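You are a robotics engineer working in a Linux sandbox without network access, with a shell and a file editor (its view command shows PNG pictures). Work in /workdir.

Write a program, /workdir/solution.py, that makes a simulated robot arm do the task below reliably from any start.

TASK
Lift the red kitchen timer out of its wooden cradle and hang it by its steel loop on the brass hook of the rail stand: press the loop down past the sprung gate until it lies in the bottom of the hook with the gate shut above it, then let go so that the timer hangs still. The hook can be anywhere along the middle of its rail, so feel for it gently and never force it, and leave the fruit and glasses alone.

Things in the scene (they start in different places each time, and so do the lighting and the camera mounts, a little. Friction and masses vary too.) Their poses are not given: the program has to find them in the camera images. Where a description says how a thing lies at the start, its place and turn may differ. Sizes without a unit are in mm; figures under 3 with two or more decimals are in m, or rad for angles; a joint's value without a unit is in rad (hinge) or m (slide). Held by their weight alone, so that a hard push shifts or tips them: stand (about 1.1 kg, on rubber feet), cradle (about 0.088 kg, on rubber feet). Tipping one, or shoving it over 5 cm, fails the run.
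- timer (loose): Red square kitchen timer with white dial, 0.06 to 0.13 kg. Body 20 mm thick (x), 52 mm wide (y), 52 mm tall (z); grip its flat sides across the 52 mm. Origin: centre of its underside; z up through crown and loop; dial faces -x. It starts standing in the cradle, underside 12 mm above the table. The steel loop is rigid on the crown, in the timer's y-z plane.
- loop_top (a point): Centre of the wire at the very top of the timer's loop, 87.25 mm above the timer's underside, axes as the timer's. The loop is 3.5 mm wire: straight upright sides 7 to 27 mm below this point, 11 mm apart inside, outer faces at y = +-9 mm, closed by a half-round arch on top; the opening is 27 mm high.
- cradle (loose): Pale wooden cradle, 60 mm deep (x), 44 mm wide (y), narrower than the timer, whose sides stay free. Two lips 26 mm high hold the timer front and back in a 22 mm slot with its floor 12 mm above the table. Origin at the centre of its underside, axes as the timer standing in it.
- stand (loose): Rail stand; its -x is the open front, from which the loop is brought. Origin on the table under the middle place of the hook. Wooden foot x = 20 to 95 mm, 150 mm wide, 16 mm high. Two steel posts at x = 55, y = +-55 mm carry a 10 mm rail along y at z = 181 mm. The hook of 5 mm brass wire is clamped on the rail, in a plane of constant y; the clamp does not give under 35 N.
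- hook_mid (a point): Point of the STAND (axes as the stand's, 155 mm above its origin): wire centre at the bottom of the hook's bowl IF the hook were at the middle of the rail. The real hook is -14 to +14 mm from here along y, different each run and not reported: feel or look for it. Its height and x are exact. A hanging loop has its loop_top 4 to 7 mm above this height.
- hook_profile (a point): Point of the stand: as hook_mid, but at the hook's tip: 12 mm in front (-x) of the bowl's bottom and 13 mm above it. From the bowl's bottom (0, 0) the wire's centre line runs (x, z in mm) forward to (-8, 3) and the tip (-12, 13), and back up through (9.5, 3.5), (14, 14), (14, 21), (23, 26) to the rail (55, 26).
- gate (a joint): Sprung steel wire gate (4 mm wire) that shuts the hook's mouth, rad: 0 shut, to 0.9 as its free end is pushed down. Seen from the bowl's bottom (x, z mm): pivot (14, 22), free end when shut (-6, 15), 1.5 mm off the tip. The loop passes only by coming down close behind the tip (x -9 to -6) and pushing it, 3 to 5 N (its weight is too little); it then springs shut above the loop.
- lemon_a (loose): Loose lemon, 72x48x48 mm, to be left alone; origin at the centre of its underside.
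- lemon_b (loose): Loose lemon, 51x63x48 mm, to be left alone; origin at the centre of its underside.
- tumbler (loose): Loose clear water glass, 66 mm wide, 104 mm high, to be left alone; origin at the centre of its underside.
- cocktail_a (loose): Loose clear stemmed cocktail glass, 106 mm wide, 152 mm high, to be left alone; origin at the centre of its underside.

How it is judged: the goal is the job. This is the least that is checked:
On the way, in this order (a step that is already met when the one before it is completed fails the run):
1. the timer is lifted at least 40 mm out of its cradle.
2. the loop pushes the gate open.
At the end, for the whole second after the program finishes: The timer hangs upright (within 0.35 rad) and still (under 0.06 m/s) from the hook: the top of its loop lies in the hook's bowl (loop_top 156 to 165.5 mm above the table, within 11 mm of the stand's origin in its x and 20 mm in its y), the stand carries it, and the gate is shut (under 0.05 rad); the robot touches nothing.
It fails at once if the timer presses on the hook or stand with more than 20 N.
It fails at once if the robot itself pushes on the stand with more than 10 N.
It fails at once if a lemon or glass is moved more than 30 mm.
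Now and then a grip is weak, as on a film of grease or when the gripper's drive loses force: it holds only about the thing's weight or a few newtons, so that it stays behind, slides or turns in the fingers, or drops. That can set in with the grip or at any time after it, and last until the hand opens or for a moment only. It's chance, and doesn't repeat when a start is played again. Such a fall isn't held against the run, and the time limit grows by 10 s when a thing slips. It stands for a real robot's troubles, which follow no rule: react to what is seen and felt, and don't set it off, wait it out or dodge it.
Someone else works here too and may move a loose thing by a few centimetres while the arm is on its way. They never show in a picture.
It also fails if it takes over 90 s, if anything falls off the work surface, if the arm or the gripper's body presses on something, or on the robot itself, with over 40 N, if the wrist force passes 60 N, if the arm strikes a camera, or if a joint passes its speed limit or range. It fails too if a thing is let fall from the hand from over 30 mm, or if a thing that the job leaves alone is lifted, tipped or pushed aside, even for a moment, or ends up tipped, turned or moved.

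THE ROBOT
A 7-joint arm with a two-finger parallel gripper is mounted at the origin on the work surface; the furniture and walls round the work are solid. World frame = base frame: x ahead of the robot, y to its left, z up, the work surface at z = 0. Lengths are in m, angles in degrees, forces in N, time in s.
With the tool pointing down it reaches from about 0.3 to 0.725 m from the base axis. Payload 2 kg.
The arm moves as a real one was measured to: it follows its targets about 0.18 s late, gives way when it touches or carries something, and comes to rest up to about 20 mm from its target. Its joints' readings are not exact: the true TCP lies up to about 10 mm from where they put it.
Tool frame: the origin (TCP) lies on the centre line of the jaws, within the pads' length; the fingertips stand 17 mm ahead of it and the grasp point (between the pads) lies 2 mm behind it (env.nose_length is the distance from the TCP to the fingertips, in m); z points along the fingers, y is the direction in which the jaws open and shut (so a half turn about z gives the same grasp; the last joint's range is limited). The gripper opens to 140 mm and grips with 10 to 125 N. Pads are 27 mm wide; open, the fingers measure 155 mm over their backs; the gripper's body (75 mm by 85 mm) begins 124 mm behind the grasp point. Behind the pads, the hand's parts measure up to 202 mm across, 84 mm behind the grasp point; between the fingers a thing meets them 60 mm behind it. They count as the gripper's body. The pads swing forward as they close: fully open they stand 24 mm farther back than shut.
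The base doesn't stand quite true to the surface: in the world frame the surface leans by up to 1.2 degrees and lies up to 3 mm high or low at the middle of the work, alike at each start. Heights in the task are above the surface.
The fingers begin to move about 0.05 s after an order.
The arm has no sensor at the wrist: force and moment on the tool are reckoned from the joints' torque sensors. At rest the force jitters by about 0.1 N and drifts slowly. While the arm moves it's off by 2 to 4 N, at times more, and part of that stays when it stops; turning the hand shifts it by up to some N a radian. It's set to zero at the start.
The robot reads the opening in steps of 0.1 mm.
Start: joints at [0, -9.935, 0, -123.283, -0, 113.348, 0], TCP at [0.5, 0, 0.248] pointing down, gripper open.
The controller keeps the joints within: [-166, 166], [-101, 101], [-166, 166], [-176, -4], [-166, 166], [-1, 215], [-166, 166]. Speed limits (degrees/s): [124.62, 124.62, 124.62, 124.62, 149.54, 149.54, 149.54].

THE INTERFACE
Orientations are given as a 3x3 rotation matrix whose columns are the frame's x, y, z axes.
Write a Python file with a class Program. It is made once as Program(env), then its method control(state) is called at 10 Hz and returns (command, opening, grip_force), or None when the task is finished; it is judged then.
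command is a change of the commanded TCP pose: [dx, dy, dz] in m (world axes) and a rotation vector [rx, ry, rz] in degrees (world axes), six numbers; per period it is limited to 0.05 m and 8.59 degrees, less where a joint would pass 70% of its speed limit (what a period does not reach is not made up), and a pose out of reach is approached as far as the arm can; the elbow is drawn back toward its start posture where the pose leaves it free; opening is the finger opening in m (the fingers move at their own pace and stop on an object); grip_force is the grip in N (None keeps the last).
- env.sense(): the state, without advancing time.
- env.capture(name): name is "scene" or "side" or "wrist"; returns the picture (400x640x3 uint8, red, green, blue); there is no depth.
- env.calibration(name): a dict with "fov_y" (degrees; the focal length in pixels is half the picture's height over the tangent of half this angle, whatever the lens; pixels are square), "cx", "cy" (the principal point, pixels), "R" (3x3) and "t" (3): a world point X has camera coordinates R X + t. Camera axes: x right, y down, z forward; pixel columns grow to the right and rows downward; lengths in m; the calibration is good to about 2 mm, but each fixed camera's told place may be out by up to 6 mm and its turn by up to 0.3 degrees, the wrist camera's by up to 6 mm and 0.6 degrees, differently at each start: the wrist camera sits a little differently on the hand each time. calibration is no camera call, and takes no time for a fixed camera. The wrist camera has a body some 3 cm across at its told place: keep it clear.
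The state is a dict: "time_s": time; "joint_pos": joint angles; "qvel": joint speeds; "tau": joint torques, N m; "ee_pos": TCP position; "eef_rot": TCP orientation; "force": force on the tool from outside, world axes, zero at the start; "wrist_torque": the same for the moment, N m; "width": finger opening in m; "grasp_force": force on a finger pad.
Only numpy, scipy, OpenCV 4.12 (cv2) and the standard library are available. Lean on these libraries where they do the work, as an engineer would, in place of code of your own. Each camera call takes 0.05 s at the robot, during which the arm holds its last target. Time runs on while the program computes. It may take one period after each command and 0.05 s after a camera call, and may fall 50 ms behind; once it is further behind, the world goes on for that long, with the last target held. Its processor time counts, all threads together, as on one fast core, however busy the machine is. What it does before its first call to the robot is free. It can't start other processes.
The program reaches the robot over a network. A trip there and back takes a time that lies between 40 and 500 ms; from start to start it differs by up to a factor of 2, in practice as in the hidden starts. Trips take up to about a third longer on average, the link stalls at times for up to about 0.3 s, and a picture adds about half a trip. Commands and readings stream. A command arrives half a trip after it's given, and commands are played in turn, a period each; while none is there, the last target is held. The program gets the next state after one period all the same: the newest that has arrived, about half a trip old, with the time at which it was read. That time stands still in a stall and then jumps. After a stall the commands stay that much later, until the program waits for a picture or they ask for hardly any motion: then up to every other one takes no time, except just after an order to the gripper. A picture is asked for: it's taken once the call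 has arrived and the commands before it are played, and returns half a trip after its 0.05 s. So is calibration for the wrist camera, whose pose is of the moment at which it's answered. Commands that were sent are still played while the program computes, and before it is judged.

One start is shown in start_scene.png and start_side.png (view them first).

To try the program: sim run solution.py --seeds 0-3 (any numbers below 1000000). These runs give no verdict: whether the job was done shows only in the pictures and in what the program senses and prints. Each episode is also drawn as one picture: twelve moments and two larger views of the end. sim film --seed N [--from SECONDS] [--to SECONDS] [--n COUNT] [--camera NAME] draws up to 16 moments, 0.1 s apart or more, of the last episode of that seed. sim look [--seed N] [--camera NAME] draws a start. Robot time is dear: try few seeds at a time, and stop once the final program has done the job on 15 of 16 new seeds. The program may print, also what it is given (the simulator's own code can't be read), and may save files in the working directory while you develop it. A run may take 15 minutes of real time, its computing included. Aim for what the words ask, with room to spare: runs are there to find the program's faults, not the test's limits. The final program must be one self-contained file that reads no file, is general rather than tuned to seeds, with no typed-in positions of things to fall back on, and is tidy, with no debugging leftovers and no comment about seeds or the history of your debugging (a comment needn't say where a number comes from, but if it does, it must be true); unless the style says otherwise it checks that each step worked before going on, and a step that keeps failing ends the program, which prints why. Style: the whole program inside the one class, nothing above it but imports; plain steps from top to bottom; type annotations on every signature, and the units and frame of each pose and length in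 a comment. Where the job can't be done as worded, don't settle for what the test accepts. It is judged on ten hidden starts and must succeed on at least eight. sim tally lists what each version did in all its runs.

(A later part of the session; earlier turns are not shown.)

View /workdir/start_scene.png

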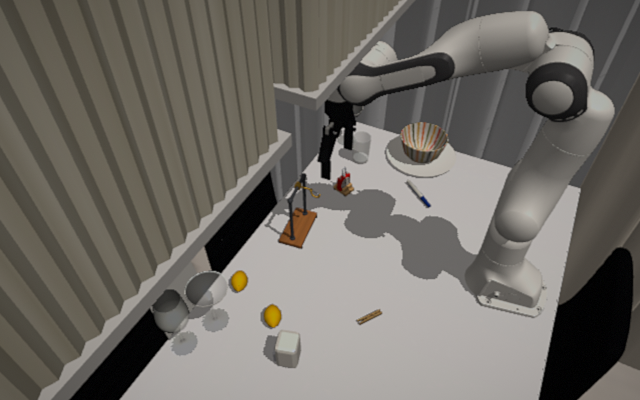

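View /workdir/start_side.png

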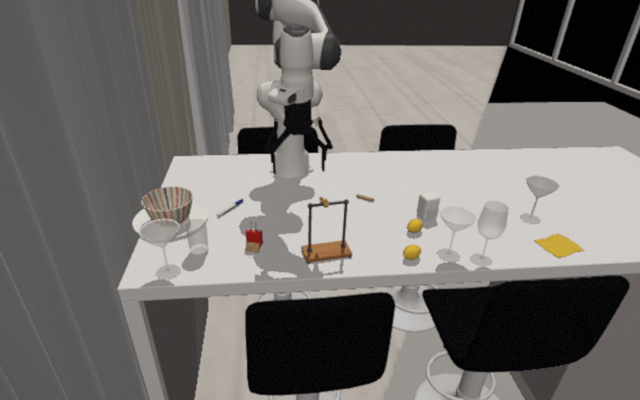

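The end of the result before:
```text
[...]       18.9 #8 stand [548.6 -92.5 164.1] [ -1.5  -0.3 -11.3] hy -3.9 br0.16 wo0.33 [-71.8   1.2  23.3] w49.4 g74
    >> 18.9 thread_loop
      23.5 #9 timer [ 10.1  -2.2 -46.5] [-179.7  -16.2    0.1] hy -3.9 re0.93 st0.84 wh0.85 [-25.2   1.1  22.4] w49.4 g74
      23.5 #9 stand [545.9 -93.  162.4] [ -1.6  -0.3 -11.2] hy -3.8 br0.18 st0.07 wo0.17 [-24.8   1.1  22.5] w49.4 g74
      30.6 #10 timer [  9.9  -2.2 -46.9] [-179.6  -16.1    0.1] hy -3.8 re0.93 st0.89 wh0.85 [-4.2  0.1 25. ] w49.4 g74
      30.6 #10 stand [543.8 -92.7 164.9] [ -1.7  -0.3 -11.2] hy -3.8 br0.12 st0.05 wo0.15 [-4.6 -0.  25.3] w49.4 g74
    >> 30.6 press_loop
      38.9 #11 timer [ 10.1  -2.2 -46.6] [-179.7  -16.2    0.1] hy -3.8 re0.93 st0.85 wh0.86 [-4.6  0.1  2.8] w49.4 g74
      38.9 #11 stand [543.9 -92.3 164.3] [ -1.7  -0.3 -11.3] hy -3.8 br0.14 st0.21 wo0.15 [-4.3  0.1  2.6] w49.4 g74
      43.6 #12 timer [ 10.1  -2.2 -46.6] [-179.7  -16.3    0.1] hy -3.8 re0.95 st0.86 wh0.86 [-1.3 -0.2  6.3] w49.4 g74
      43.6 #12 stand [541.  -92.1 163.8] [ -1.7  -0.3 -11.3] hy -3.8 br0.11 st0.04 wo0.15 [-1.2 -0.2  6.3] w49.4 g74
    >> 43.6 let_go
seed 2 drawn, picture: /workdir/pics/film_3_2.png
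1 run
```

```bash
cd /workdir; python3 show.py 1102 2,4,5,7,8,9,10,11,14; python3 show.py 1102 log 12 39 3
```

View /workdir/d/m.png

```text
12.40 pick_t loop [0. 0. 0.] err [-3.3 -0.2 -2.9] lead [-6.6 -0.3 -3.4] F [ 0.6 -2.1 -0.2] w90.0 g0
12.70 pick_t loop [0. 0. 0.] err [-2.6  0.2 -3. ] lead [-5.4  0.5 -4.9] F [ 0.7 -2.7  0.6] w49.8 g70
13.01 pick_t loop [0. 0. 0.] err [-0.8  0.5 -1.5] lead [0.1 1.8 0. ] F [ 0.4 -2.2  0.7] w51.9 g5
13.30 pick_t loop [0. 0. 0.] err [ 0.1  0.5 -0.6] lead [2.8 2.2 3. ] F [ 0.3 -2.2  0.7] w51.9 g5
13.85 pick_t loop [  2.8 259.9 -51.9] err [0.  0.8 8.8] lead [ 3.8  1.3 20.2] F [ 0.2 -2.3  0.1] w51.9 g5
14.14 pick_t loop [  4.8 260.4 -49. ] err [-2.4  0.5 37.5] lead [ 3.4  1.7 50.7] F [ 0.6 -1.7 -0.1] w51.9 g4
14.45 pick_t loop [ 10.7 260.7 -20.5] err [-8.7  0.6 27.9] lead [-10.7  -0.5  34.5] F [-0.4 -1.1 -1.1] w49.4 g74
14.75 pick_t loop [  9.4 257.4   7.8] err [-6.7  3.  -0.4] lead [-11.4   2.9   4. ] F [ 0.6 -0.9 -1.3] w49.4 g74
15.28 carry_ loop [  3.7 256.4  -0.4] err [-1.3  3.6 25.5] lead [ 3.3  5.3 38.8] F [-1.5 -0.2 -0.7] w49.4 g74
15.57 carry_ loop [  6.8 257.6   8.1] err [ -4.8   2.7 100.6] lead [ -0.3   4.  114.1] F [-2.8  0.1 -1.5] w49.4 g74
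15.88 carry_ loop [ 13.5 255.6  74.9] err [-11.2   4.2  83.8] lead [-9.2 10.2 97.5] F [-0.   0.3 -0.5] w49.4 g74
16.18 carry_ loop [  9.9 255.3 159.7] err [-22.2 -27.1  -0.9] lead [-24.2 -30.5   4. ] F [ 1.2 -0.9  1.7] w49.4 g74
16.48 carry_ loop [  4.1 243.8 163.7] err [-46.6 -83.1  -5.1] lead [-42.5 -83.1   3.2] F [ 1.7 -0.1 -0.3] w49.4 g74
16.78 carry_ loop [ -3.5 182.3 157.5] err [-64.5 -99.3  -0.6] lead [ -60.1 -100.8    7.6] F [-0.6 -1.8 -0.9] w49.4 g74
17.08 carry_ loop [-26.8 102.1 159.8] err [-54.5 -82.2  -4.9] lead [-50.3 -84.9   3. ] F [-1.2 -2.8 -0.3] w49.4 g74
17.38 carry_ loop [-46.2  52.  157. ] err [-32.6 -50.2 -10.1] lead [-28.7 -52.7  -2.5] F [-0.9 -0.7 -0.7] w49.4 g74
17.67 carry_ loop [-62.5   0.9 155.4] err [ -6.9  -3.3 -77.2] lead [ -4.6  -5.6 -79.9] F [-0.7 -2.2 -0.7] w49.4 g74
17.98 carry_ loop [-67.5  -2.4 135.1] err [  -2.3   -0.5 -105.1] lead [  -0.4   -2.6 -107.6] F [-0.4  0.2  2. ] w49.4 g74
18.27 carry_ loop [-72.7  -0.3  55.9] err [  3.3  -1.4 -25.8] lead [  3.9  -1.4 -27.9] F [ 0.4 -0.5 -0.2] w49.4 g74
18.57 thread loop [-69.2   0.3  26. ] err [ 6.9 -0.2  9.8] lead [17.1  0.1 23.8] F [-0.9 -0.4 -1.4] w49.4 g74
19.22 thread loop [-66.    0.2  35. ] err [18.7 -4.5 -7.4] lead [28.2 -2.9 -0.3] F [-1.5  0.  -1. ] w49.4 g74
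19.51 thread loop [-60.7   0.7  36.8] err [ 32.3  -7.7 -13.7] lead [41.9 -6.1 -6.6] F [-0.8  0.  -1. ] w49.4 g74
19.81 thread loop [-41.4   2.2  31.7] err [15.2 -5.7 -9.1] lead [24.8 -4.5 -2.3] F [-0.3 -0.6 -0.6] w49.4 g74
20.11 thread loop [-26.3   2.   25.9] err [ 0.9 -2.3 -3.3] lead [ 7.3 -2.8 -0.1] F [-1.  -1.  -2.3] w49.4 g74
20.42 thread loop [-25.1   0.6  25. ] err [ 0.  -0.5 -2.5] lead [ 2.1  0.1 -4.7] F [-1.4 -1.2 -2.2] w49.4 g74
20.72 thread loop [-26.4  -0.9  21. ] err [1.9 0.7 1.5] lead [8.  2.6 7.8] F [-0.5 -1.3 -2. ] w49.4 g74
21.01 thread loop [-26.9   0.6  18.9] err [ 2.3 -0.9  3.7] lead [10.  -0.6 13.9] F [-0.8 -0.7 -1.5] w49.4 g74
21.30 thread loop [-23.3   1.5  22.5] err [-2.1 -1.2  0. ] lead [-4.2 -1.7  4.9] F [-1.1 -0.3 -1.7] w49.4 g74
21.61 thread loop [-22.6  -0.6  24.2] err [-2.5  1.1 -1.7] lead [-6.8  2.9 -1.5] F [-0.5 -0.7 -1.3] w49.4 g74
21.92 thread loop [-25.3  -1.   21.5] err [0.4 1.  1. ] lead [1.6 2.7 6.7] F [ 0.3 -2.5 -0.9] w49.4 g74
22.22 thread loop [-26.5   1.2  20.4] err [ 1.3 -1.4  2.2] lead [ 4.1 -2.4 10. ] F [ 0.8 -1.8 -0.5] w49.4 g74
22.51 thread loop [-24.5   0.4  22.4] err [-0.7 -0.3  0.1] lead [-1.3 -0.5  4.8] F [-0.5 -3.1 -1. ] w49.4 g74
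22.80 thread loop [-23.5  -1.4  23.4] err [-1.4  1.7 -1. ] lead [-4.4  4.1  1.2] F [-0.6 -3.4 -0.8] w49.4 g74
23.12 thread loop [-24.8   0.1  22.6] err [-0.2  0.  -0.1] lead [1.5 1.3 4.8] F [-1.1 -2.9  0.3] w49.4 g74
23.70 thread loop [-22.3   1.4  24.1] err [-2.5 -1.  -1.6] lead [ 0.8 -1.7  7.1] F [-1.5 -2.3  0.9] w49.4 g74
24.01 thread loop [-21.9  -0.   24.4] err [-2.8  0.5 -1.9] lead [0.7 1.2 6.8] F [-0.9 -1.2  1.2] w49.4 g74
24.31 thread loop [-22.5  -0.   24.3] err [-2.3  0.5 -1.8] lead [0.4 1.6 6.2] F [-0.6 -1.5  1.5] w49.4 g74
24.61 thread loop [-22.9   0.6  24. ] err [-2.1 -0.2 -1.5] lead [-0.4  0.6  5.6] F [-0.2 -1.8  1.8] w49.4 g74
24.90 thread loop [-23.8  -0.1  23.2] err [-1.   0.3 -0.7] lead [-0.6  1.9  3.9] F [-0.1 -2.5  2. ] w49.4 g74
25.20 thread loop [-25.2  -0.1  21.7] err [ 1.7 -0.2  0.8] lead [5.4 0.7 6. ] F [ 0.1 -2.   0.5] w49.4 g74
25.50 thread loop [-26.5   0.6  20.5] err [ 8.2 -2.2  2.1] lead [10.7 -2.1  5.2] F [-0.6 -1.9  0. ] w49.4 g74
25.80 thread loop [-25.9  -0.2  21. ] err [14.2 -2.6  1.6] lead [16.5 -2.   4.2] F [-0.2 -1.7 -0.1] w49.4 g74
26.10 thread loop [-21.1  -0.6  23.1] err [13.5 -2.1 -0.6] lead [17.  -1.6  1. ] F [ 0.8 -2.   0. ] w49.4 g74
26.40 thread loop [-13.6   0.1  22.3] err [ 6.4 -1.4  0.2] lead [10.  -1.6  1.2] F [-1.5 -2.3 -1. ] w49.4 g74
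26.70 thread loop [-8.9 -0.2 20.7] err [ 1.9 -0.1  1.8] lead [7.1 0.  6.9] F [-1.9 -4.2 -1.1] w49.4 g74
26.99 thread loop [-8.5 -0.4 20.3] err [1.6 0.2 2.2] lead [ 8.4  0.5 10.5] F [-2.4 -4.1 -0.9] w49.4 g74
27.30 thread loop [-4.6  0.3 24.5] err [-2.8  0.2 -2. ] lead [-4.5  1.4 -1.7] F [-1.7 -3.1 -0.4] w49.4 g74
27.60 thread loop [-4.3  0.1 24.8] err [-3.   0.5 -2.3] lead [-6.5  2.  -3.6] F [-2.  -3.1 -0.4] w49.4 g74
27.90 thread loop [-8.7 -0.3 20.2] err [1.8 0.1 2.3] lead [ 8.2  0.4 10.9] F [-1.1 -2.1 -0. ] w49.4 g74
28.21 thread loop [-7.5  0.2 21.4] err [ 0.5 -0.3  1.1] lead [ 5.5 -0.1  8.6] F [-1.  -1.2  0.4] w49.4 g74
28.50 thread loop [-3.6  0.2 25.5] err [-3.8  0.4 -3.1] lead [-7.3  1.8 -3.7] F [-0.1 -1.8  0. ] w49.4 g74
28.80 thread loop [-5.8 -0.2 23.2] err [-1.3  0.4 -0.7] lead [-2.   1.8  1.3] F [ 1.1 -2.6  1.3] w49.4 g74
29.11 thread loop [-9.1  0.2 19.8] err [ 2.2 -0.5  2.7] lead [ 8.2 -0.5 11.7] F [ 0.7 -1.6  0.6] w49.4 g74
29.40 thread loop [-6.   0.2 23.1] err [-1.2 -0.  -0.6] lead [-0.8  0.8  3.1] F [-1.2 -0.9  0.2] w49.4 g74
29.70 thread loop [-3.7 -0.2 25.4] err [-3.6  0.8 -3. ] lead [-7.9  2.7 -3.8] F [-1.2 -1.5  0.5] w49.4 g74
30.00 thread loop [-8.2  0.  20.9] err [ 1.2 -0.2  1.6] lead [5.9 0.2 9.1] F [-2.2 -2.3  0.6] w49.4 g74
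30.30 press_ loop [-2.5  0.1 22.8] err [ 0.3 -0.6 -0.9] lead [ 1.9  0.2 -0.4] F [-1.3 -1.8  0. ] w49.4 g74
30.63 press_ loop [-1.8  0.1 23.5] err [-5.6  0.7 -6.1] lead [-3.9  1.6 -4. ] F [-1.6 -2.  -0.4] w49.4 g74
31.16 press_ loop [-8.6  0.5 15.8] err [ 1.8 -1.1 -5.9] lead [ 1.7 -1.1 -9.2] F [-0.2 -2.   0.1] w49.4 g74
31.46 press_ loop [-11.2   0.   10.1] err [ 5.4 -1.3 -5.9] lead [ 7.  -1.7 -8.5] F [ 0.4 -0.8 -0.4] w49.4 g74
31.76 press_ loop [-11.2  -0.4   4.1] err [ 7.  -1.1 -1. ] lead [17.  -2.1  3.9] F [-0.3 -0.2 -0.5] w49.4 g74
32.06 press_ loop [-6.3  0.4  2.8] err [ 1.3 -0.9  0.2] lead [11.4 -2.2  6.9] F [-1.1  0.4 -1.6] w49.4 g74
32.36 press_ loop [-3.7  1.2  4.7] err [-1.9 -1.2 -1.7] lead [ 0.9 -2.9  0.3] F [-0.6 -0.3 -1.3] w49.4 g74
32.66 press_ loop [-3.6  0.8  4.7] err [-2.  -0.8 -1.6] lead [-0.3 -2.5 -0.3] F [-1.3 -0.8 -1.2] w49.4 g74
32.96 press_ loop [-4.2  0.4  2.6] err [-1.1 -0.4  0.4] lead [ 2.  -2.2  6.6] F [-1.3 -0.5 -0.6] w49.4 g74
33.26 press_ loop [-4.3  0.9  2.3] err [-1.1 -0.9  0.7] lead [ 1.8 -3.5  7.8] F [-1.6 -1.  -0.2] w49.4 g74
33.56 press_ loop [-3.9  1.2  2.8] err [-1.6 -1.2  0.3] lead [-0.2 -4.2  6.7] F [-1.7 -0.6 -0.5] w49.4 g74
33.86 press_ loop [-3.7  0.6  2.9] err [-1.7 -0.5  0.1] lead [-1.3 -3.4  6.1] F [-1.7 -1.1 -0.1] w49.4 g74
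34.17 press_ loop [-3.7  0.3  2.9] err [-1.6 -0.1  0.1] lead [-1.9 -2.9  6.2] F [-1.3 -1.5 -0.5] w49.4 g74
34.46 press_ loop [-4.1  0.6  2.6] err [-1.1 -0.5  0.4] lead [-1.9 -3.7  6.6] F [-0.5 -1.5 -0.7] w49.4 g74
34.77 press_ loop [-4.6  0.5  2.3] err [-0.5 -0.4  0.8] lead [-0.7 -3.6  7.6] F [-1.  -1.1 -1.2] w49.4 g74
35.06 press_ loop [-4.8  0.2  2.1] err [-0.3 -0.1  0.9] lead [ 0.2 -3.2  8.5] F [-1.2 -1.7 -1.2] w49.4 g74
35.36 press_ loop [-4.7  0.2  2.2] err [-0.3 -0.1  0.8] lead [-0.1 -3.2  8.7] F [-1.1 -1.8 -1.3] w49.4 g74
35.67 press_ loop [-4.5  0.2  2.5] err [-0.6 -0.1  0.5] lead [-1.2 -3.1  8.1] F [-0.7 -2.  -1.4] w49.4 g74
35.97 press_ loop [-4.5  0.2  2.5] err [-0.6 -0.1  0.5] lead [-1.5 -3.2  8.3] F [-0.6 -1.9 -1.3] w49.4 g74
36.26 press_ loop [-4.5  0.2  2.5] err [-0.6 -0.1  0.5] lead [-1.7 -3.2  8.5] F [-0.8 -1.8 -1.3] w49.4 g74
36.55 press_ loop [-4.5  0.2  2.5] err [-0.6 -0.1  0.5] lead [-2.  -3.3  8.7] F [-0.6 -2.  -1.4] w49.4 g74
36.87 press_ loop [-4.5  0.2  2.6] err [-0.6 -0.1  0.5] lead [-2.  -3.3  8.7] F [-0.4 -1.9 -1.6] w49.4 g74
37.16 press_ loop [-4.6  0.2  2.8] err [-0.4 -0.1  0.2] lead [-1.2 -3.3  8.2] F [-0.4 -1.8 -1.4] w49.4 g74
37.46 press_ loop [-4.6  0.2  2.8] err [-0.4 -0.1  0.2] lead [-1.5 -3.4  8.1] F [-0.3 -1.5 -1.2] w49.4 g74
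37.59 press_ loop [-4.6  0.2  2.8] err [-0.4 -0.1  0.2] lead [-1.5 -3.4  8.1] F [-0.3 -1.6 -1.1] w49.4 g74
38.05 press_ loop [-4.6  0.1  2.8] err [-0.4 -0.   0.2] lead [-1.7 -3.2  8.2] F [-0.2 -1.5 -1. ] w49.4 g74
38.37 press_ loop [-4.6  0.1  2.8] err [-0.4  0.   0.2] lead [-1.9 -3.2  8.3] F [-0.2 -1.6 -1.1] w49.4 g74
```

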